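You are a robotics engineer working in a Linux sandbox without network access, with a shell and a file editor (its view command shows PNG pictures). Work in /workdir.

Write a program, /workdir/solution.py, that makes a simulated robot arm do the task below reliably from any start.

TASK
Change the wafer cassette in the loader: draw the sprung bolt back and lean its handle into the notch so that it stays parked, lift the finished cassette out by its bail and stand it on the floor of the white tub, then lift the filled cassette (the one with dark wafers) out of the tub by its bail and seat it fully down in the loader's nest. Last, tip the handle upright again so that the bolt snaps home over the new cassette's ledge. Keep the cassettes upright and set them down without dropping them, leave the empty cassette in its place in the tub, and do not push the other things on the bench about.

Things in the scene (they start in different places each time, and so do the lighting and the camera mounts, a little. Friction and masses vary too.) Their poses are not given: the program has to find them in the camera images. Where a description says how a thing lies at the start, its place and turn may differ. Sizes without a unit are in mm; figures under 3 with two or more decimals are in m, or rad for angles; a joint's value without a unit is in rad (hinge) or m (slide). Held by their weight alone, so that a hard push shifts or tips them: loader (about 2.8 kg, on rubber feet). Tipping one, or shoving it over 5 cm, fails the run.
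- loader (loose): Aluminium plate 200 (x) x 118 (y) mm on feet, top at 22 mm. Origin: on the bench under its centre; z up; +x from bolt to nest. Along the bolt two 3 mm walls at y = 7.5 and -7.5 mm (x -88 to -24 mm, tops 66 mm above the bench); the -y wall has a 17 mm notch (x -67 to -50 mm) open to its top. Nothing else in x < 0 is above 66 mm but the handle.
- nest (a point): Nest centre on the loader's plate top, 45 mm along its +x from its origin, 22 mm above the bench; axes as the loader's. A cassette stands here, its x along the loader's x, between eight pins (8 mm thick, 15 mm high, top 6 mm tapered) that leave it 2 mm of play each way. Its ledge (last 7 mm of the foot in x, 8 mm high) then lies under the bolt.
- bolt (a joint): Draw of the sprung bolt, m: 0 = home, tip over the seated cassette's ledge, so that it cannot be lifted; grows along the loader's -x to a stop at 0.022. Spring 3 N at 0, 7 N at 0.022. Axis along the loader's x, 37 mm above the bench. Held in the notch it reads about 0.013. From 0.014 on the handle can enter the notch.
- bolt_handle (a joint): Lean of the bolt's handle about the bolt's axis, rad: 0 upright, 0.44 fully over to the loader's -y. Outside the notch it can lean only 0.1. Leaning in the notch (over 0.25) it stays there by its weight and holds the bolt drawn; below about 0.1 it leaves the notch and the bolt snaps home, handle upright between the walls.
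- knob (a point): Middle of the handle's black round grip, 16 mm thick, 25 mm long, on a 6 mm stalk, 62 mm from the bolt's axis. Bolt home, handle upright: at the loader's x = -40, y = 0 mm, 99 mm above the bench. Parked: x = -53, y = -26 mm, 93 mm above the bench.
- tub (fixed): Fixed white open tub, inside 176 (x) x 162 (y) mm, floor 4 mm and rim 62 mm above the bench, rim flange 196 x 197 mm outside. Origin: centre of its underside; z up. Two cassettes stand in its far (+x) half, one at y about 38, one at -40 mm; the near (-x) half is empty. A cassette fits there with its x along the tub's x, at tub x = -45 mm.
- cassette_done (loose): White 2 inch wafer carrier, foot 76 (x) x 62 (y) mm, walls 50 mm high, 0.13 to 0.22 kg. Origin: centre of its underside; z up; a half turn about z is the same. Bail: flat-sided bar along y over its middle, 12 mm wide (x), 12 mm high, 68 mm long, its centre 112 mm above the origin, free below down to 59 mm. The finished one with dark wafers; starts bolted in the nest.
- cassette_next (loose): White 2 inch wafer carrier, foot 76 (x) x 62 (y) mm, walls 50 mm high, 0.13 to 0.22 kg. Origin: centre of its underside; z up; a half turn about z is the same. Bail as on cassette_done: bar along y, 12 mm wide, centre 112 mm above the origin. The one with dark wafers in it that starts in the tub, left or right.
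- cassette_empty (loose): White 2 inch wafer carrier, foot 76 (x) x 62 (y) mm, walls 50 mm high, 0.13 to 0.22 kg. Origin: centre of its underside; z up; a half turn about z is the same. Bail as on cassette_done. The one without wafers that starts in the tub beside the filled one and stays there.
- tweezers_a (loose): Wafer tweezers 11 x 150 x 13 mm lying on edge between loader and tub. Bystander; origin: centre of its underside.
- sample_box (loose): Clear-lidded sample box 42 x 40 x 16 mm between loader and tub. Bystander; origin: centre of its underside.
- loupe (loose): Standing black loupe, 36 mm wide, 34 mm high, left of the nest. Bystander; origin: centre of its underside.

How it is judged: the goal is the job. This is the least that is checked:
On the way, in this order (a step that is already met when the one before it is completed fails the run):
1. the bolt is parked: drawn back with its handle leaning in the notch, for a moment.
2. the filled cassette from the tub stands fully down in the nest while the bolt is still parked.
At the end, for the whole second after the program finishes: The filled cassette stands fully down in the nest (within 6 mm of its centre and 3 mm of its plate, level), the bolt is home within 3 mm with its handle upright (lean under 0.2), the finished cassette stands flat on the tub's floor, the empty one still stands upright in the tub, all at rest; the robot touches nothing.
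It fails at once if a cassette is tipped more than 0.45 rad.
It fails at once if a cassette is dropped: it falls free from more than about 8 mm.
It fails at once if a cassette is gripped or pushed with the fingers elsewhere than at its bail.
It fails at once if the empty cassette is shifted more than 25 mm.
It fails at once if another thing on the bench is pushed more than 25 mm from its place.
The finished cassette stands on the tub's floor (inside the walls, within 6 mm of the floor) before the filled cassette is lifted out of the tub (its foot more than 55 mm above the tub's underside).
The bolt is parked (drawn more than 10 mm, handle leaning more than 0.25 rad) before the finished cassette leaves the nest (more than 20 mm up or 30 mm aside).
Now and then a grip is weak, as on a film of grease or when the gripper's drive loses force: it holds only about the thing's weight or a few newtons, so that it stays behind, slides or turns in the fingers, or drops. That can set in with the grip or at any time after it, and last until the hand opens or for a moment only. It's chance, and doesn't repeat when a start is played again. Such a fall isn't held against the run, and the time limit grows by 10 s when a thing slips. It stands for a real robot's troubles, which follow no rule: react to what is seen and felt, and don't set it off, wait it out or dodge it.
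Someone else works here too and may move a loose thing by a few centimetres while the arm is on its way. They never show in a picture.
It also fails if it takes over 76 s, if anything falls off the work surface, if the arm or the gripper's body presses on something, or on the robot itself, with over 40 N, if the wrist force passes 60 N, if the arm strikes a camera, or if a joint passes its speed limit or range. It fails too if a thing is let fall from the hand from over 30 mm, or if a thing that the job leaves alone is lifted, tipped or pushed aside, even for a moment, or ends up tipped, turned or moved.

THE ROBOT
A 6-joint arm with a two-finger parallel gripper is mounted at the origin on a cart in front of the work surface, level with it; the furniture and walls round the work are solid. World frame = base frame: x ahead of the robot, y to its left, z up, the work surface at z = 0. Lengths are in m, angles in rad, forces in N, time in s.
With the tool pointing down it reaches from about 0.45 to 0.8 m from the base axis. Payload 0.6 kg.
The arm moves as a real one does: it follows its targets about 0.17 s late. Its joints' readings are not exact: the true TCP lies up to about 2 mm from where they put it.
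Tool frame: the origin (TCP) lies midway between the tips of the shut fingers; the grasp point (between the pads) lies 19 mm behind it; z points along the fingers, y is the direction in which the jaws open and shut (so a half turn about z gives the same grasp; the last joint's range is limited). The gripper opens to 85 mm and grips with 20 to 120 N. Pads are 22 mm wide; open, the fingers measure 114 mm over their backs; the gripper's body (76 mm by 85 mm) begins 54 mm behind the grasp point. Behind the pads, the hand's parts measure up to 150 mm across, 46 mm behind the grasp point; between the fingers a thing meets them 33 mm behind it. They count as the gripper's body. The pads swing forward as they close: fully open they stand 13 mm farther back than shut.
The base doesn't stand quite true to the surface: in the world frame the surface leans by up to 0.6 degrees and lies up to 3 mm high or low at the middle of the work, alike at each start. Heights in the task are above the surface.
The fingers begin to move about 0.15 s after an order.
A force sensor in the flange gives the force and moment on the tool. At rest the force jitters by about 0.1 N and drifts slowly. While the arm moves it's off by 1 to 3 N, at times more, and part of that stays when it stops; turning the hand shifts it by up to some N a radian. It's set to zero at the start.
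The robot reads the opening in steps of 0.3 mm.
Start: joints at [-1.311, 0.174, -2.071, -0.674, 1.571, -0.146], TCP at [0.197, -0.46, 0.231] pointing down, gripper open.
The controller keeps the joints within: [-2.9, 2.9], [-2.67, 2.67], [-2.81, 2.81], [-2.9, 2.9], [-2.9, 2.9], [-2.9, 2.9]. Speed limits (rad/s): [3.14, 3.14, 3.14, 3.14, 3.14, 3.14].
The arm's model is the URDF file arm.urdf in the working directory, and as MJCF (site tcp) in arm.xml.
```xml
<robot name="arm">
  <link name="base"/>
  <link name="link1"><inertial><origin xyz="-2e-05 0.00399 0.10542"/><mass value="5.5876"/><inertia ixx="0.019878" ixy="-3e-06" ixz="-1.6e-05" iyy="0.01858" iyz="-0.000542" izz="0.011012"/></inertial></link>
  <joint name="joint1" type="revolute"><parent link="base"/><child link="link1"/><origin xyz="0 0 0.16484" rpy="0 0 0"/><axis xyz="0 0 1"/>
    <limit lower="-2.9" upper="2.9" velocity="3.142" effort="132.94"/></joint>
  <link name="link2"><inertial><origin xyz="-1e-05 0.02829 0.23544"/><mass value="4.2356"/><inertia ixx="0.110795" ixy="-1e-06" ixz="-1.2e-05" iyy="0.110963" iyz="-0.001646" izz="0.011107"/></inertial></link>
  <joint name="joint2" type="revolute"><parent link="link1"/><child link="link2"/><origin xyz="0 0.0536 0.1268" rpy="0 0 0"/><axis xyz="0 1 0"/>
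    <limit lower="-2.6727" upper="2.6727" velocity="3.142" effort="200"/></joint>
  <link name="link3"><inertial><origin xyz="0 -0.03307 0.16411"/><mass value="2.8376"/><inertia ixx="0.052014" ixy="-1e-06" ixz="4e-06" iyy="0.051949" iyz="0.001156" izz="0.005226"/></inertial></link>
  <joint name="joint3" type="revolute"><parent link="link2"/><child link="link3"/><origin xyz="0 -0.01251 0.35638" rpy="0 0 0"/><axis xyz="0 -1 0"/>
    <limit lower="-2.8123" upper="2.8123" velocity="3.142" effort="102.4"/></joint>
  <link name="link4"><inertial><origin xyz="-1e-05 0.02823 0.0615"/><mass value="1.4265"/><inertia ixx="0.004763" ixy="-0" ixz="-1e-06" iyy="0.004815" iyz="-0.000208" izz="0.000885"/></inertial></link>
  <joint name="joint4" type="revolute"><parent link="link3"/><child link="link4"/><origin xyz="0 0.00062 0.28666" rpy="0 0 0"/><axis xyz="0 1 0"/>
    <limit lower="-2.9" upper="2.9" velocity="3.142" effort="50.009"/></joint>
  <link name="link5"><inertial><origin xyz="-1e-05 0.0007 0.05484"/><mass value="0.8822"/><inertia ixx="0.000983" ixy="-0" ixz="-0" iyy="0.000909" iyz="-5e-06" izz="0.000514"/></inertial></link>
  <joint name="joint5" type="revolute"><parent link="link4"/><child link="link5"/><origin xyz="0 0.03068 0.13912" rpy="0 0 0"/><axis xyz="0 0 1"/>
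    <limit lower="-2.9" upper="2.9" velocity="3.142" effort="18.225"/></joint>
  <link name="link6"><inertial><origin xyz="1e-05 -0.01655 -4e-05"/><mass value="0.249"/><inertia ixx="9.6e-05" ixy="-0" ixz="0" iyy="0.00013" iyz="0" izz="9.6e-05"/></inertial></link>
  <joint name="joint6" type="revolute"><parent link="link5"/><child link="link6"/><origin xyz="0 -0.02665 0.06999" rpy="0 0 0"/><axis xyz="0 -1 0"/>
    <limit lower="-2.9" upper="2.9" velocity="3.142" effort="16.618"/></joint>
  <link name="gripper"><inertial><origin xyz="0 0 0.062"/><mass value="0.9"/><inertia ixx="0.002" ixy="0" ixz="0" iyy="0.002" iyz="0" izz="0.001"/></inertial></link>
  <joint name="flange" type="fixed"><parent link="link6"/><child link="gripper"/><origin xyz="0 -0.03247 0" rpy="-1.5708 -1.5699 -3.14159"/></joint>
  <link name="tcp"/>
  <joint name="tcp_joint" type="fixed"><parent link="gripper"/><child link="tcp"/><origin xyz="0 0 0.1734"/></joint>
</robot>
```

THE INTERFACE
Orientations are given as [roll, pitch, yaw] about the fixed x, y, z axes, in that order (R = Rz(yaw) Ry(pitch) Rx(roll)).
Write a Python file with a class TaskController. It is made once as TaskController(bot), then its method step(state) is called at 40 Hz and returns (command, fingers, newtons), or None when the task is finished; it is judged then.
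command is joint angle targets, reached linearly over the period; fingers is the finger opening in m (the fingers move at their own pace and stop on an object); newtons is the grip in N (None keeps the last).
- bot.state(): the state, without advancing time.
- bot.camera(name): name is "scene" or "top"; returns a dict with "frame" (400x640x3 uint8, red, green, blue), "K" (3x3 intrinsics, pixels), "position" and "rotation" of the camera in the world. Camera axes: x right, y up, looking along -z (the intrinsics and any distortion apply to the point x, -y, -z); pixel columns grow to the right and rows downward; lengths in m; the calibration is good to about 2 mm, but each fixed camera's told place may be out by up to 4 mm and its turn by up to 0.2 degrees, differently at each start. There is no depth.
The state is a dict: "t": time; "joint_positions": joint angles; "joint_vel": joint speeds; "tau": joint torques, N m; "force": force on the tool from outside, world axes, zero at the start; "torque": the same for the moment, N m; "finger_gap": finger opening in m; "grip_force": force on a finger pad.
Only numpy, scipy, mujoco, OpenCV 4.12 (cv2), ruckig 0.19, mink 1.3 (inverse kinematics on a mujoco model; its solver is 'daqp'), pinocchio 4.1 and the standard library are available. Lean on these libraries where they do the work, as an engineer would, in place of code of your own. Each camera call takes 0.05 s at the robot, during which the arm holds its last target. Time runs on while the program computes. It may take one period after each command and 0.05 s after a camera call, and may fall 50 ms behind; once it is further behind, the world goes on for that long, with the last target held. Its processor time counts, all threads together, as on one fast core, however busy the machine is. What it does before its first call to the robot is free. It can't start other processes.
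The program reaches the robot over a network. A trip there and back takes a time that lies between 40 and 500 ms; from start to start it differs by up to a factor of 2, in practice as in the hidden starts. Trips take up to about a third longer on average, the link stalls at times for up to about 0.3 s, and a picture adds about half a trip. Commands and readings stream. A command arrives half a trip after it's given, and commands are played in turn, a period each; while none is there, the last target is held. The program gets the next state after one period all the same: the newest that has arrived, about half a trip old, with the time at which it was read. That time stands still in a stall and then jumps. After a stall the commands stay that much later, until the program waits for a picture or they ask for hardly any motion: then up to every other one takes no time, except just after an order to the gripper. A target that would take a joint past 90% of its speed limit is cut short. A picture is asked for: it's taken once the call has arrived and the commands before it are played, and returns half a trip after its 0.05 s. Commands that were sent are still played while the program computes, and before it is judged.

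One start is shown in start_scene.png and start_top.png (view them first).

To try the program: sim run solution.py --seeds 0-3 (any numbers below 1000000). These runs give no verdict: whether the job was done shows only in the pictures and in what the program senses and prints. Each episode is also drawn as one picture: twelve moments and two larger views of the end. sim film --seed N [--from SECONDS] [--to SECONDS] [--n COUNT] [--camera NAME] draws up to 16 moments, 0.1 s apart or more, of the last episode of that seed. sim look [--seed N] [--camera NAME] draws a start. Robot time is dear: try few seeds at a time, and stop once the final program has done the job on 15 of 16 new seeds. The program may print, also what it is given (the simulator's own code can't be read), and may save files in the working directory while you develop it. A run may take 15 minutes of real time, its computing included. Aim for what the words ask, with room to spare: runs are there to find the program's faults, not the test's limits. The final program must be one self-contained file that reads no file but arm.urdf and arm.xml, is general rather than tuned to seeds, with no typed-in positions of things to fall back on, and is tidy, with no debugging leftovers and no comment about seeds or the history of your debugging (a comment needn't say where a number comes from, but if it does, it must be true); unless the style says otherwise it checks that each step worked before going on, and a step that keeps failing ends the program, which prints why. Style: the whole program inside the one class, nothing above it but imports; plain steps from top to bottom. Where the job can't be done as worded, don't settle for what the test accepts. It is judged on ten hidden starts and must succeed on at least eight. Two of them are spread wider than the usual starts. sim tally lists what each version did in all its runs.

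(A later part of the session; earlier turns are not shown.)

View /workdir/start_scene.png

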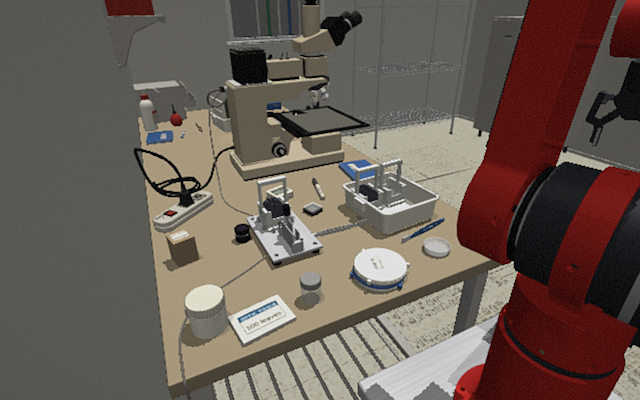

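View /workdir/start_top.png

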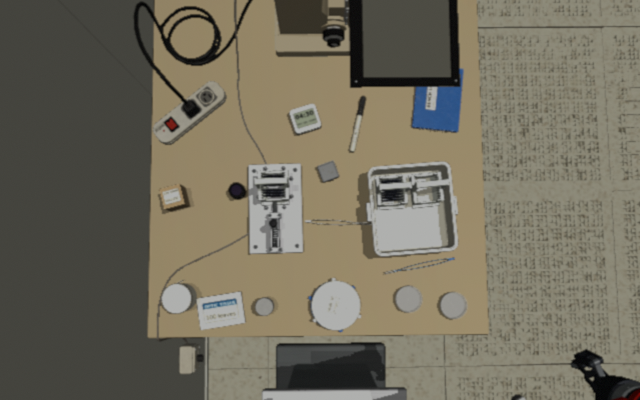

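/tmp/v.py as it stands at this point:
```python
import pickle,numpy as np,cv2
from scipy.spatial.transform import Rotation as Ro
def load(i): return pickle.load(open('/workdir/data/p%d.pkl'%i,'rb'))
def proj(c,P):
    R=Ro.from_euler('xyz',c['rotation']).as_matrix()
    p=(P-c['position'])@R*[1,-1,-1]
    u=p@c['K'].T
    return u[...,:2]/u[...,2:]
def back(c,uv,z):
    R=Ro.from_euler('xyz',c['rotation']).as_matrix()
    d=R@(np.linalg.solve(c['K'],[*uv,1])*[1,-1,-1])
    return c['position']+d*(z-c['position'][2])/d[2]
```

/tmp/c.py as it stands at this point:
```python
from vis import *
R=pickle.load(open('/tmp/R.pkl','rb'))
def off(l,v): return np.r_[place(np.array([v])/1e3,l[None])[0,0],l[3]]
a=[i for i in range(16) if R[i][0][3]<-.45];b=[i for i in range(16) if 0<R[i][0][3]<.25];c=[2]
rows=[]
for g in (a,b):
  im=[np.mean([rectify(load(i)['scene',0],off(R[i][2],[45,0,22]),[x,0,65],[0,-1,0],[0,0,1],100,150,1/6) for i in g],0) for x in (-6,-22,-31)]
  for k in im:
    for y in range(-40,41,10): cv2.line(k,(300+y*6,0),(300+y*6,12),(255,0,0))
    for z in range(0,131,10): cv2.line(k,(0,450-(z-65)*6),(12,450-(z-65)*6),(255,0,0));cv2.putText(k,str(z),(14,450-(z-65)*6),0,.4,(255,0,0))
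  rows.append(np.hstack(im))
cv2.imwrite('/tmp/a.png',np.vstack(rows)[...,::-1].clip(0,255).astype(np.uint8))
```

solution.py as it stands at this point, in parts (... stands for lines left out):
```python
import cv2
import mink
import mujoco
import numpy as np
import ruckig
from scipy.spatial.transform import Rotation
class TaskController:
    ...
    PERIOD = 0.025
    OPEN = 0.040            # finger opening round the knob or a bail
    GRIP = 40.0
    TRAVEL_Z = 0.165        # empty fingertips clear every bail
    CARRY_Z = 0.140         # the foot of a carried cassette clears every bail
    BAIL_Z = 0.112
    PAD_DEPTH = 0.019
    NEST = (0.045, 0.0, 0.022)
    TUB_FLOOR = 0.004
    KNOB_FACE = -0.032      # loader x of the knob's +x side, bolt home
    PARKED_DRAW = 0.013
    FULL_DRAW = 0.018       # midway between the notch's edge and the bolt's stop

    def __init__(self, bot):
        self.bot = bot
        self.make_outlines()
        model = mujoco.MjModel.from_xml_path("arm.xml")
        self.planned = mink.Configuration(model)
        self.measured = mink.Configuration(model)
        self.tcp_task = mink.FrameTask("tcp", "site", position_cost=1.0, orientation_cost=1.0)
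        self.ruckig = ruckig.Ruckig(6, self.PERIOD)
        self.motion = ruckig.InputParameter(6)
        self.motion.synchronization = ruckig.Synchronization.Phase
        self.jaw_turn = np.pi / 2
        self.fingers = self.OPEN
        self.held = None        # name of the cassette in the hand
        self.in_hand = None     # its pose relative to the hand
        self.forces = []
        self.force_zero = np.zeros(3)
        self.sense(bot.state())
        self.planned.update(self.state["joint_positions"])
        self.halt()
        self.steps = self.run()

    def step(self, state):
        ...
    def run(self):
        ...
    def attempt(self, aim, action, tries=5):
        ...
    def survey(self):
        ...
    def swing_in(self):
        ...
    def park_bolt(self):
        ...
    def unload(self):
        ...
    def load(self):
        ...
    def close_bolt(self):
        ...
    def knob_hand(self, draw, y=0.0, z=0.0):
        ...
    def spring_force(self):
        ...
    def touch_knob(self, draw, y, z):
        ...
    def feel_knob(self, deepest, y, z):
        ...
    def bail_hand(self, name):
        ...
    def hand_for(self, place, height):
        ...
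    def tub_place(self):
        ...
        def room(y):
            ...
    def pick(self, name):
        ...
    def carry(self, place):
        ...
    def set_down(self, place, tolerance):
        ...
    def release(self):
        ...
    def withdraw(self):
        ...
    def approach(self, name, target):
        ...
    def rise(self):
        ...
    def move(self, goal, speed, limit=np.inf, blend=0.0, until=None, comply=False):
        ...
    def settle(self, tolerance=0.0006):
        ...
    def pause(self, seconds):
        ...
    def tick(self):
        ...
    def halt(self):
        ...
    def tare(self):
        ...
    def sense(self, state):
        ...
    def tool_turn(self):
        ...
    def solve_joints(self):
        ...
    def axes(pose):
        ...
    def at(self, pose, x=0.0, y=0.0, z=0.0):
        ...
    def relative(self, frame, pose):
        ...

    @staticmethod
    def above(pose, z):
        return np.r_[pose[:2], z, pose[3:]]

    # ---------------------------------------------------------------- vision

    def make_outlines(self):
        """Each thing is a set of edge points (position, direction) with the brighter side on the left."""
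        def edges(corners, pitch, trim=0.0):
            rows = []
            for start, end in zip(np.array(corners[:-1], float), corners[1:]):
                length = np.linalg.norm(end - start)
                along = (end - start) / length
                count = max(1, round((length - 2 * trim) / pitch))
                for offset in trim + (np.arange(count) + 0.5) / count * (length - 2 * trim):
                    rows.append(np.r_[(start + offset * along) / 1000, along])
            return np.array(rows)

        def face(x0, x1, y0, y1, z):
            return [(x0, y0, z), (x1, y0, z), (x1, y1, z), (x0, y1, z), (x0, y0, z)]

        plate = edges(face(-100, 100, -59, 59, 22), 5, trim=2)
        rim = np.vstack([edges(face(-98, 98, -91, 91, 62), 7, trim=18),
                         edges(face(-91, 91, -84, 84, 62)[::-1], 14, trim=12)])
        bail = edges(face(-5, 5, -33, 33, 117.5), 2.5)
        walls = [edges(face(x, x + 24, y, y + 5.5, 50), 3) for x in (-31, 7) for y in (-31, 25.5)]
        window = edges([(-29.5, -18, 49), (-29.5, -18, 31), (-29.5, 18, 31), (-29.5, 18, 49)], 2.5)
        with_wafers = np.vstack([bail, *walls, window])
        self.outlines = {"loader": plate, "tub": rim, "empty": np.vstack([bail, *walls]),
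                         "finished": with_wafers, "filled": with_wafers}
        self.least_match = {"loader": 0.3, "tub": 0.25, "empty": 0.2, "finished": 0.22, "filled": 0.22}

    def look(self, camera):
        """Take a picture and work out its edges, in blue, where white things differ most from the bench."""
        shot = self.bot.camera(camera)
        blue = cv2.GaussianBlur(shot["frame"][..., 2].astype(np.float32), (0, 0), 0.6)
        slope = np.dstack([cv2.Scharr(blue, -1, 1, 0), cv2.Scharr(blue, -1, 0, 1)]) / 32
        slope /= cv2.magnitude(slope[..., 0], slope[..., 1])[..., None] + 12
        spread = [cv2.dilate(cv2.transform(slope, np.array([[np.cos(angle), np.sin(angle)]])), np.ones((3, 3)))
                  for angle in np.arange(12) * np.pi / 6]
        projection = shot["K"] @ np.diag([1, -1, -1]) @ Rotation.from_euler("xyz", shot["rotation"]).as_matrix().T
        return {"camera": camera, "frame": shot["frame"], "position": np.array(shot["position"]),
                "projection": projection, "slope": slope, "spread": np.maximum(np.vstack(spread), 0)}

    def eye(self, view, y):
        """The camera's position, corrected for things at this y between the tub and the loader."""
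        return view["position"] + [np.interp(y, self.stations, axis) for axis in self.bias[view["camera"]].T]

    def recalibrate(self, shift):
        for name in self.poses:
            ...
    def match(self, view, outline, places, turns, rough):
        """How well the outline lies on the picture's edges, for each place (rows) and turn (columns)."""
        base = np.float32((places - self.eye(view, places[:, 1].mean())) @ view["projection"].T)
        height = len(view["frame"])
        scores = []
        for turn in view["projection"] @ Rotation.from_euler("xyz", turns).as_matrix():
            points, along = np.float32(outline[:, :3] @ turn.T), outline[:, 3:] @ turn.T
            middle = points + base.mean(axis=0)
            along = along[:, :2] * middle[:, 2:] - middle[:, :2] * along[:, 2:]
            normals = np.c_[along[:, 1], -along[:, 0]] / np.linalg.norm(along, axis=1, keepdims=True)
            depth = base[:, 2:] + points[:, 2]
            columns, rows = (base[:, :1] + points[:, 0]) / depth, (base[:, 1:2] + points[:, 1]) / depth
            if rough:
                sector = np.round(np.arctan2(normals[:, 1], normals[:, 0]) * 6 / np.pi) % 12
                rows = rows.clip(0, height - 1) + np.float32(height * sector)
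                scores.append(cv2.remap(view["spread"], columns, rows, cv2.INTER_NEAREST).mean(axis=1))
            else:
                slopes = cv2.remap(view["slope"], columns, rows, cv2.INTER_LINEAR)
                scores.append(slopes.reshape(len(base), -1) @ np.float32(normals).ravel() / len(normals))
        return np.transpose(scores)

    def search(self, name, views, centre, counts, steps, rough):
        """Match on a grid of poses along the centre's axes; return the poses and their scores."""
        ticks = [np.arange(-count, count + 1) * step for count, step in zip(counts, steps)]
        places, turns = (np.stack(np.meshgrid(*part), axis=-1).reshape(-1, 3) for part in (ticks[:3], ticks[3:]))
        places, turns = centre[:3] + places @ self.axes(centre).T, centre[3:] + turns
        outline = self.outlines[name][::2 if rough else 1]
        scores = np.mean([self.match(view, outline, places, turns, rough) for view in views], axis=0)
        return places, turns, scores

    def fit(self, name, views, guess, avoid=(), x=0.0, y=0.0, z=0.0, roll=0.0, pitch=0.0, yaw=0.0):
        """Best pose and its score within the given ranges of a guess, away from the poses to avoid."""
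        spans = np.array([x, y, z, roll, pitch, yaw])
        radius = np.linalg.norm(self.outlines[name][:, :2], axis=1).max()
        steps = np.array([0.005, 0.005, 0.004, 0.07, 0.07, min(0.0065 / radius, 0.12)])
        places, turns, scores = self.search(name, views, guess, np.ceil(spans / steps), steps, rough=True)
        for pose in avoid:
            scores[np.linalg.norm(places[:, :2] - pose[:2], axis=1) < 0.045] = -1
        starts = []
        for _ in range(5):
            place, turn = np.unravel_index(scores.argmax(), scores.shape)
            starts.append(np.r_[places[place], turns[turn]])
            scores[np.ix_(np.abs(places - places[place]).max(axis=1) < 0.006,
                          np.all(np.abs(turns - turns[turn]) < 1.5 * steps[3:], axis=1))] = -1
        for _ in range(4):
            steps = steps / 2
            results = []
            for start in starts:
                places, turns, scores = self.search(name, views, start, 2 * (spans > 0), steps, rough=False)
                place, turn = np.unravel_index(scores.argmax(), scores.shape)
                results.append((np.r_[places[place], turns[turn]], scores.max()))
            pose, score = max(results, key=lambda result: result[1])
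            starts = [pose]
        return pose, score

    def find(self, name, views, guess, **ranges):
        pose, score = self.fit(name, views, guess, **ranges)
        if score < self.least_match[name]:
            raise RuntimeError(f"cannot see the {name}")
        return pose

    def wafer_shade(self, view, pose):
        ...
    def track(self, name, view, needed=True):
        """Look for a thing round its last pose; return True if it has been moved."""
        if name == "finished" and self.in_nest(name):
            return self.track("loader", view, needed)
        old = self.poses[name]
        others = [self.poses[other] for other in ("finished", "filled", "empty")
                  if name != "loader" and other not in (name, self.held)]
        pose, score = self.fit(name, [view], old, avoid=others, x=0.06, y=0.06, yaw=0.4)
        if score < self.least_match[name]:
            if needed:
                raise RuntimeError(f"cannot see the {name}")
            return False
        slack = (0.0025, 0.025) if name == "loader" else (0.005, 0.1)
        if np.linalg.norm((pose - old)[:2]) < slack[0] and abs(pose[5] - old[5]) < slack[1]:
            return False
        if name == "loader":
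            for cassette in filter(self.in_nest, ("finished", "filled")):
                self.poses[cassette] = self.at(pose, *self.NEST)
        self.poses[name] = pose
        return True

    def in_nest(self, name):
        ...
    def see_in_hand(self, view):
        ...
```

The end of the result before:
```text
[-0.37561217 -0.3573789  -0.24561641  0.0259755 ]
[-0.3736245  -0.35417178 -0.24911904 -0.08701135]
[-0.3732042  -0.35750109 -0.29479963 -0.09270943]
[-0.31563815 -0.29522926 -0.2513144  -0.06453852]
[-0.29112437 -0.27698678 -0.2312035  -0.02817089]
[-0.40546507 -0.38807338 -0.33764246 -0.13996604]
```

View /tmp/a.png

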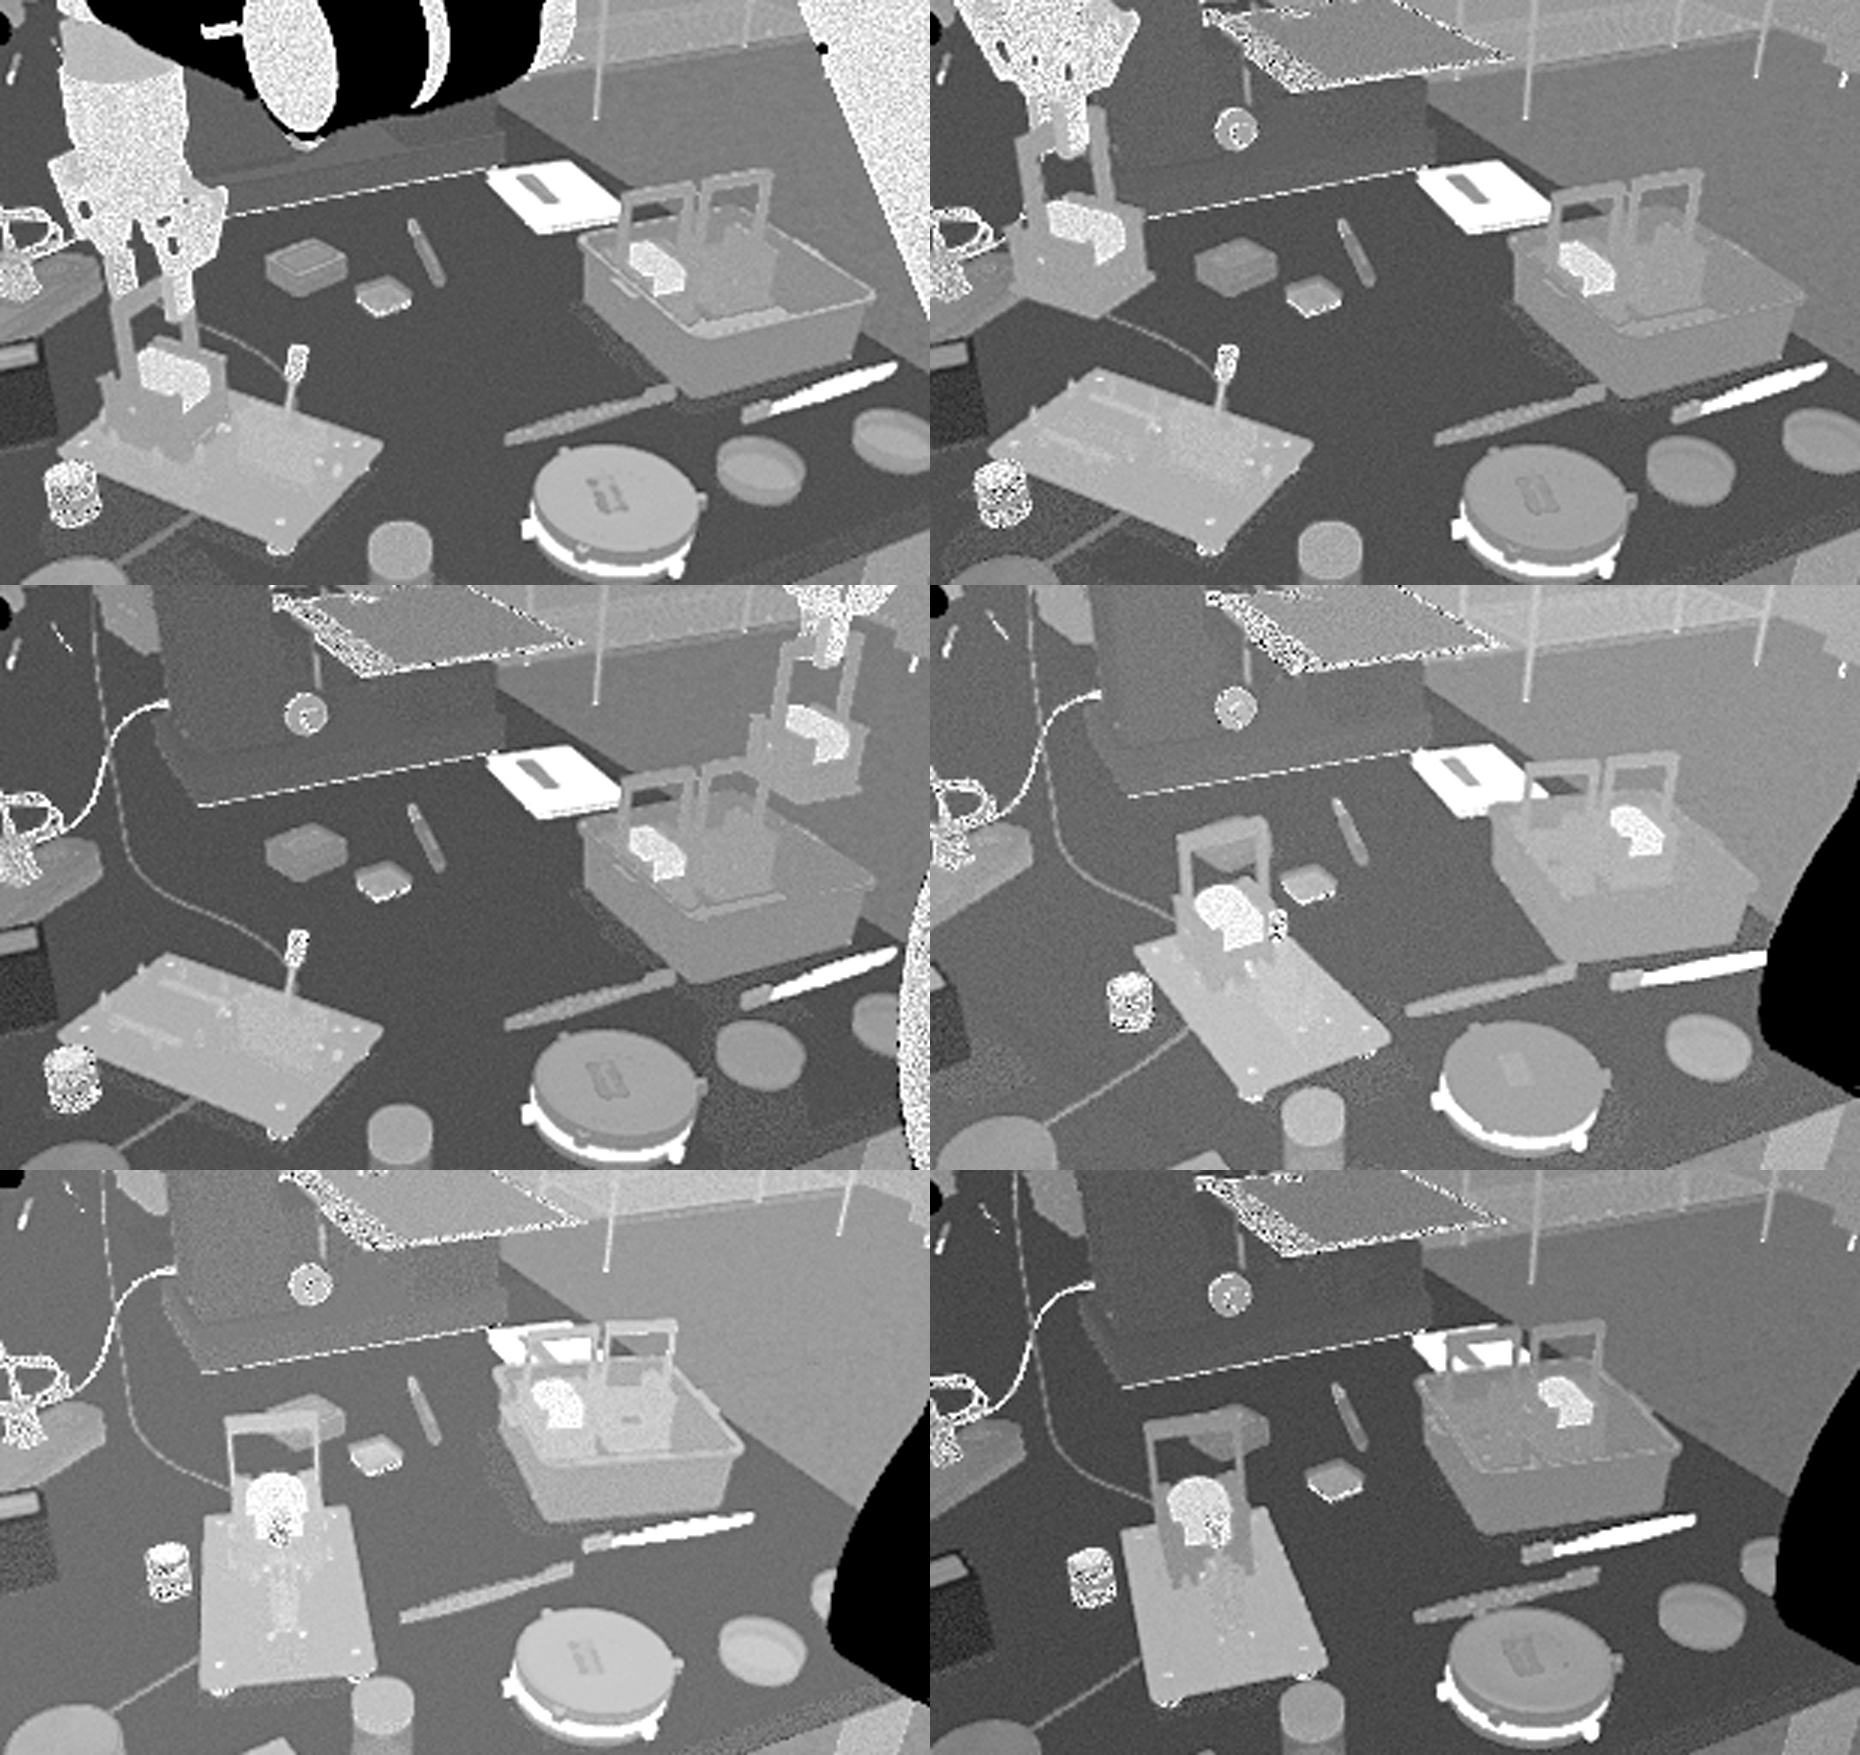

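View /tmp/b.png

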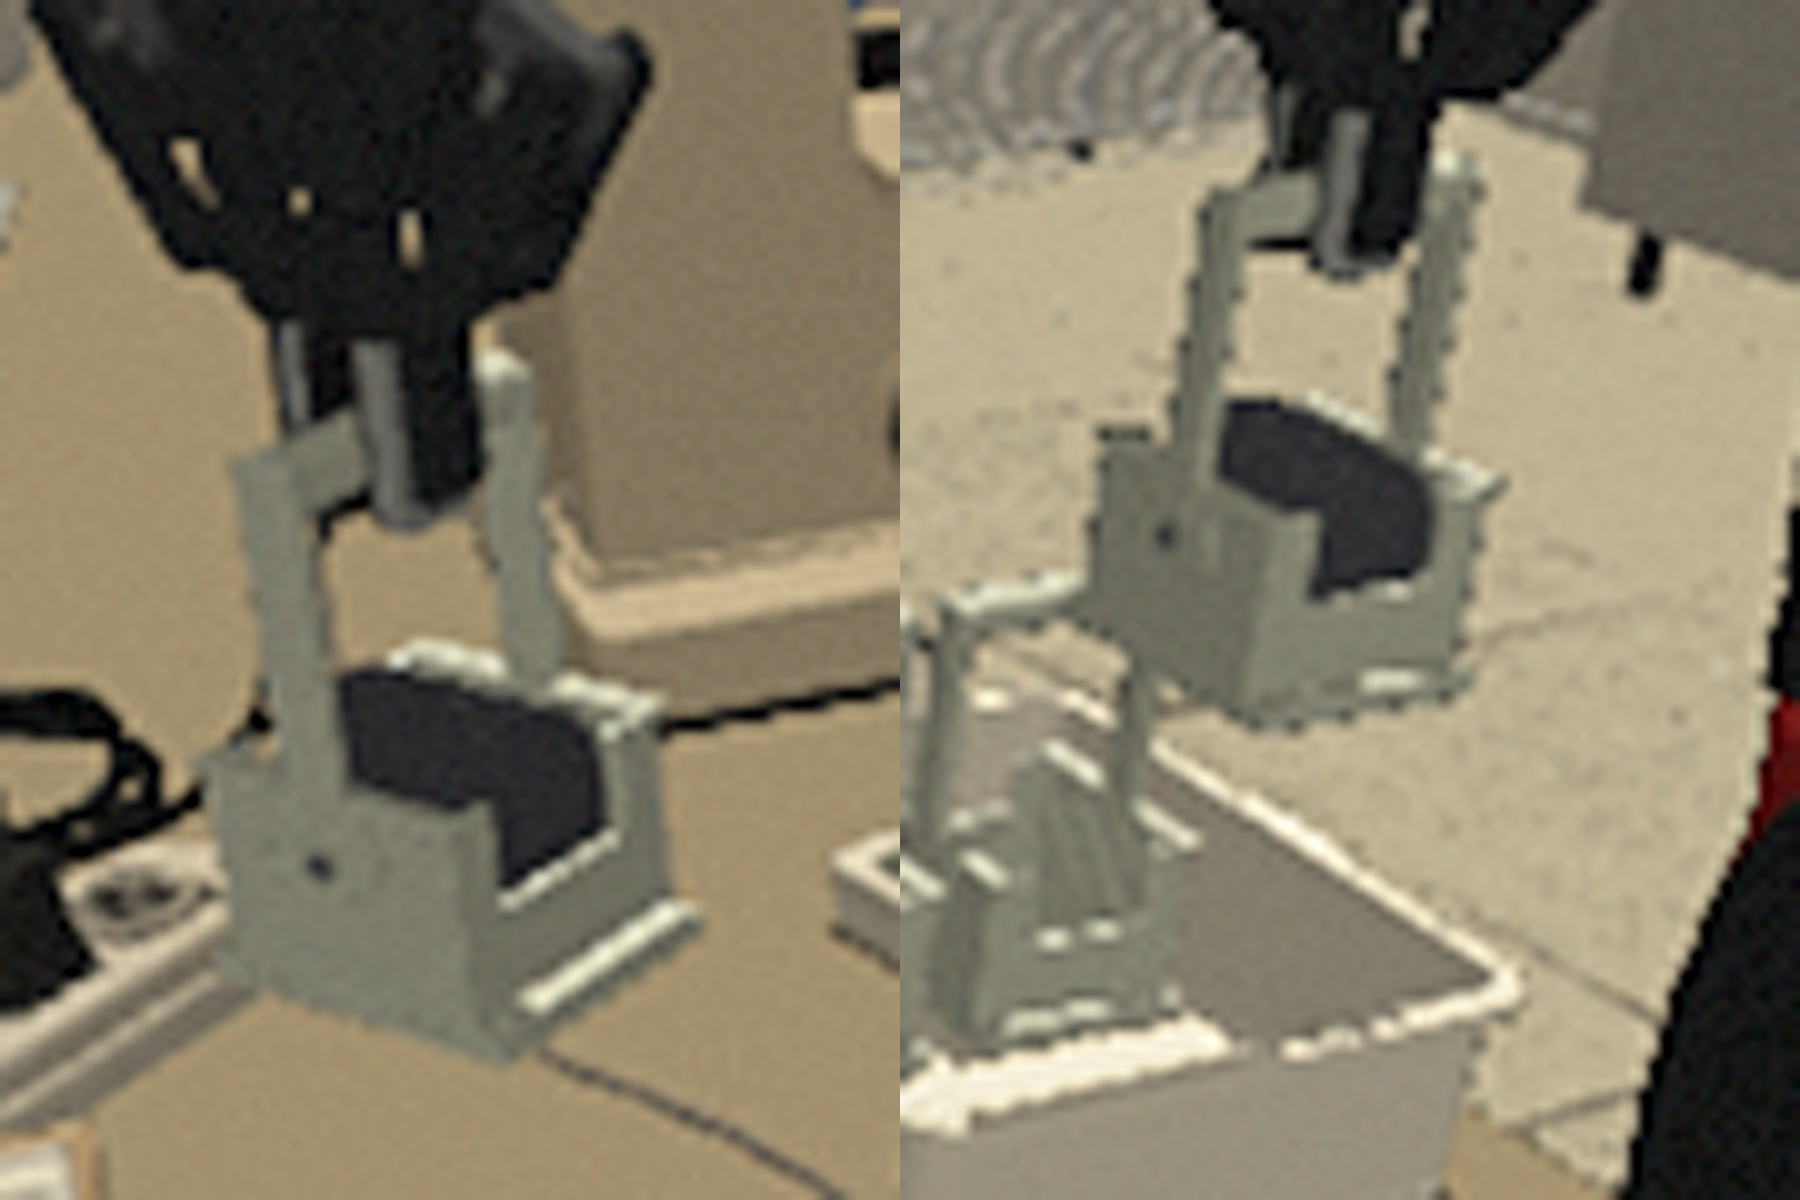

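```bash
cd /workdir; python -c "
import mujoco;print(mujoco.__version__);print(mujoco.mj_multiRay.__doc__)"
python - <<'E'
s=open('solution.py').read()
i=s.index("    def make_outlines(self):");j=s.index("    def eye(self, view, y):")
s=s[:i]+'''    def make_models(self):
        """Shapes in mm: rims of the top faces, which show as bright, and solids, which show by their tint."""
        def face(x0, x1, y0, y1, z):
            return [(x0, y0, z), (x1, y0, z), (x1, y1, z), (x0, y1, z), (x0, y0, z)]

        rim = np.vstack([self.edge_points(face(-98, 98, -91, 91, 62), 7, trim=18),
                         self.edge_points(face(-91, 91, -84, 84, 62)[::-1], 14, trim=12)])
        tops = [face(-5, 5, -33, 33, 117.5)] + [face(x, x + 24, y, y + 5.5, 50) for x in (-31, 7) for y in (-31, 25.5)]
        tops = np.vstack([self.edge_points(top, 3) for top in tops])
        self.bright = {"tub": rim, "loader": self.edge_points(face(-100, 100, -59, 59, 22), 5, trim=2),
                       "empty": tops, "finished": tops, "filled": tops}

        boxes = [(0, 0, 0, 8, 38, 31), (0, 0, 106, 118, 6, 33)]     # x, y, bottom, top, half x, half y
        for side in (-1, 1):
            boxes += [(0, 28.25 * side, 0, 50, 31, 2.75), (0, 31.5 * side, 25, 118, 6, 1.5),
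                      (29.5 * side, 0, 0, 30, 1.5, 31),
                      (29.5 * side, 24.5, 0, 50, 1.5, 6.5), (29.5 * side, -24.5, 0, 50, 1.5, 6.5)]
        cassette = self.solid(boxes, 3, wafers=(22, 25.4, 33.6))
        self.solids = {"loader": self.solid([(0, 0, 14, 22, 100, 59)], 5), "finished": cassette, "filled": cassette}

    @staticmethod
    def edge_points(corners, pitch, trim=0.0):
        """Points along a line of corners, as rows of position (m) and direction."""
        rows = []
        for start, end in zip(np.array(corners[:-1], float), corners[1:]):
            length = np.linalg.norm(end - start)
            along = (end - start) / length
            count = max(1, round((length - 2 * trim) / pitch))
            for offset in trim + (np.arange(count) + 0.5) / count * (length - 2 * trim):
                rows.append(np.r_[(start + offset * along) / 1000, along])
        return np.array(rows)

    def solid(self, boxes, pitch, wafers=None):
        """A model to cast rays at, the points on its edges, and each part's tint (the last is the background's)."""
        spec, lines, tints = mujoco.MjSpec(), [], [1] * len(boxes)
        for x, y, bottom, top, half_x, half_y in boxes:
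            spec.worldbody.add_geom(type=mujoco.mjtGeom.mjGEOM_BOX, pos=np.array([x, y, (bottom + top) / 2]) / 1000,
                                    size=np.array([half_x, half_y, (top - bottom) / 2]) / 1000)
            ring = [(x + i * half_x, y + j * half_y) for i, j in ((-1, -1), (1, -1), (1, 1), (-1, 1), (-1, -1))]
            lines += [[(*corner, z) for corner in ring] for z in (bottom, top)]
            lines += [[(*corner, bottom), (*corner, top)] for corner in ring[1:]]
        if wafers:
            half_x, radius, z = wafers
            spec.worldbody.add_geom(type=mujoco.mjtGeom.mjGEOM_CYLINDER, size=(radius / 1000, 0, 0),
                                    fromto=np.array([-half_x, 0, z, half_x, 0, z]) / 1000)
            arc = [(radius * np.cos(angle), z + radius * np.sin(angle)) for angle in np.linspace(0, np.pi, 13)]
            lines += [[(x, *point) for point in arc] for x in (-half_x, half_x)]
            lines += [[(-half_x, *point), (half_x, *point)] for point in arc]
            tints.append(2)
        model = spec.compile()
        data = mujoco.MjData(model)
        mujoco.mj_forward(model, data)
        return model, data, np.vstack([self.edge_points(line, pitch) for line in lines]), np.array(tints + [0])

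    def outline(self, name, view, pose):
        """Edges to expect at a pose, as rows of position, direction and layer (0 brightness, 1 tint).

        Seen from the camera, the brighter or bluer side is on the left of each edge.
        """
        rows = []
        if name != self.held:
            rows.append(np.insert(self.bright[name], 6, 0, axis=1))
        if name in self.solids and view["camera"] == "scene":
            model, data, points, tints = self.solids[name]
            eye = (self.eye(view, pose[1]) - pose[:3]) @ self.axes(pose)
            sight = points[:, :3] - eye
            left = np.cross(points[:, 3:], sight)
            left *= 0.0004 / np.linalg.norm(left, axis=1, keepdims=True)
            rays = np.vstack([sight + left, sight - left])
            parts, reach = np.zeros(len(rays), np.int32), np.zeros(len(rays))
            mujoco.mj_multiRay(model, data, eye, rays.ravel(), None, 1, -1, parts, reach, None, len(rays), 10.0)
            shades, nearest = tints[parts].reshape(2, -1), np.where(parts < 0, np.inf, reach).reshape(2, -1).min(axis=0)
            seen = (shades[0] != shades[1]) & (np.abs(nearest - 1) < 0.006)
            edges = np.c_[points[:, :3], points[:, 3:] * np.sign(shades[0] - shades[1])[:, None], np.ones(len(points))]
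            rows += [edges[seen], edges[seen & (shades.max(axis=0) == 2)] * (1, 1, 1, -1, -1, -1, 0)]
        return np.vstack(rows)

    def look(self, camera):
        """Take a picture and work out its edges in brightness and in tint, which shadows leave alone."""
        shot = self.bot.camera(camera)
        red, _, blue = cv2.split(np.float32(shot["frame"]))
        layers = cv2.GaussianBlur(np.vstack([blue, 400 * np.log((blue + 8) / (red + 8))]), (0, 0), 0.6)
        slope = np.dstack([cv2.Scharr(layers, -1, 1, 0), cv2.Scharr(layers, -1, 0, 1)]) / 32
        slope /= cv2.magnitude(slope[..., 0], slope[..., 1])[..., None] + 12
        spread = [cv2.dilate(cv2.transform(slope, np.array([[np.cos(angle), np.sin(angle)]])), np.ones((3, 3)))
                  for angle in np.arange(12) * np.pi / 6]
        projection = shot["K"] @ np.diag([1, -1, -1]) @ Rotation.from_euler("xyz", shot["rotation"]).as_matrix().T
        return {"camera": camera, "frame": shot["frame"], "position": np.array(shot["position"]),
                "projection": projection, "slope": slope, "spread": np.maximum(np.vstack(spread), 0)}

'''+s[j:]
s=s.replace("self.make_outlines()","self.make_models()")
s=s.replace("outline[:, 3:] @ turn.T","outline[:, 3:6] @ turn.T")
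s=s.replace("""            if rough:
                sector""","""            rows = rows.clip(0, height - 1) + np.float32(height * outline[:, 6])
            if rough:
                sector""").replace("rows = rows.clip(0, height - 1) + np.float32(height * sector)","rows += np.float32(2 * height * sector)")
s=s.replace('''    def search(self, name, views, centre''','''    def search(self, name, views, centre''').replace('''        outline = self.outlines[name][::2 if rough else 1]
        scores = np.mean([self.match(view, outline, places, turns, rough) for view in views], axis=0)
''','''        scores = np.mean([self.match(view, self.outline(name, view, centre)[::2 if rough else 1], places, turns, rough)
                          for view in views], axis=0)
''').replace("np.linalg.norm(self.outlines[name][:, :2]","np.linalg.norm(self.bright[name][:, :2]")
s=s.replace('''    FULL_DRAW =''','''    LEAST_MATCH = 0.22
    FULL_DRAW =''').replace("self.least_match[name]","self.LEAST_MATCH")
open('solution.py','w').write(s)
E
cat > off.py <<'E'
import pickle,numpy as np,cv2,time
np.set_printoptions(suppress=True,linewidth=200,precision=2)
def make(src=None):
    g={};exec(src or open('/workdir/solution.py').read(),g);T=g['TaskController'];s=T.__new__(T);s.held=None;s.make_models();return s
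class Bot:
    def __init__(s,d): s.d=d
    def camera(s,c): return s.d[c,0]
def start(s,i):
    s.bot=Bot(pickle.load(open('/workdir/data/p%d.pkl'%i,'rb')));list(s.survey());return s.look('top'),s.look('scene')
def reload(s,v):
    s.bot=Bot({(v['camera'],0):dict(frame=v['frame'],K=np.eye(3),rotation=[0,0,0],position=v['position'])});w=s.look(v['camera']);w['projection']=v['projection'];return w
def draw(s,v,name,p,k=7,r=(45,55)):
    O=s.outline(name,v,p);u=(O[:,:3]@s.axes(p).T+p[:3]-s.eye(v,p[1]))@v['projection'].T;u=u[:,:2]/u[:,2:]
    o=np.maximum((u.min(0)+u.max(0))/2-r,0).astype(int)
    im=cv2.resize(v['frame'][o[1]:o[1]+2*r[1],o[0]:o[0]+2*r[0],::-1],None,fx=k,fy=k,interpolation=cv2.INTER_CUBIC)
    for q,l in zip((u-o+.5)*k-.5,O[:,6]): cv2.circle(im,tuple(q.round().astype(int).tolist()),1,(0,0,255) if l else (0,255,0),-1)
    return im
E
cat > /tmp/t4.py <<'E'
from off import *
s=make();R=[];ims=[]
for i in range(16):
    T,S=start(s,i);t=time.process_time()
    a,sa=s.fit('finished',[S],s.poses['finished'],x=.02,y=.02,yaw=.2);t=time.process_time()-t
    b,sb=s.fit('filled',[S],s.poses['filled'],x=.06,y=.06,yaw=.4)
    l,sl=s.fit('loader',[S],s.poses['loader'],x=.06,y=.06,yaw=.4)
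    R.append(np.r_[s.relative(s.poses['finished'],a)[[0,1,5]]*1e3,sa,s.relative(s.poses['filled'],b)[[0,1,5]]*1e3,sb,s.relative(s.poses['loader'],l)[[0,1,5]]*1e3,sl]);print(R[-1],t)
    if i in(0,2): ims+=[draw(s,S,'finished',a),draw(s,S,'filled',b)]
print(np.mean(R,0),np.std(R,0),sep='\n')
log,shots,fits,ev,poses=pickle.load(open('logs/0.pkl','rb'))
s.held='finished'
for f in fits[-6:]:
    v=reload(s,shots[f[0]][1]);s.bias,s.stations=f[6:8];p,sc=s.fit(f[1],[v],f[4],**f[5]);print(s.relative(shots[f[0]][2],p)*1e3,sc)
    if len(ims)<6: ims.append(draw(s,v,'finished',p))
cv2.imwrite('/tmp/a.png',np.vstack([np.hstack(ims[:3]),np.hstack(ims[3:])]))
E
PYTHONPATH=. python /tmp/t4.py
```

View /tmp/a.png

```text
3.10.0
mj_multiRay(m: mujoco._structs.MjModel, d: mujoco._structs.MjData, pnt: typing.Annotated[numpy.typing.NDArray[numpy.float64], "[3, 1]"], vec: typing.Annotated[numpy.typing.NDArray[numpy.float64], "[m, 1]"], geomgroup: typing.Annotated[numpy.typing.NDArray[numpy.uint8], "[6, 1]"] | None, flg_static: bool, bodyexclude: typing.SupportsInt | typing.SupportsIndex, geomid: typing.Annotated[numpy.typing.NDArray[numpy.int32], "[m, 1]", "flags.writeable"], dist: typing.Annotated[numpy.typing.NDArray[numpy.float64], "[m, 1]", "flags.writeable"], normal: typing.Annotated[numpy.typing.NDArray[numpy.float64], "[m, 1]", "flags.writeable"] | None, nray: typing.SupportsInt | typing.SupportsIndex, cutoff: typing.SupportsFloat | typing.SupportsIndex) -> None

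Intersect multiple rays emanating from a single point, compute normals if given. Similar semantics to mj_ray, but vec, normal and dist are arrays. Geoms further than cutoff are ignored.

Traceback (most recent call last):
  File "/tmp/t4.py", line 1, in <module>
    from off import *
  File "/workdir/off.py", line 1, in <module>
    import pickle,numpy as np,cv2,time
ModuleNotFoundError: No module named 'cv2'
```

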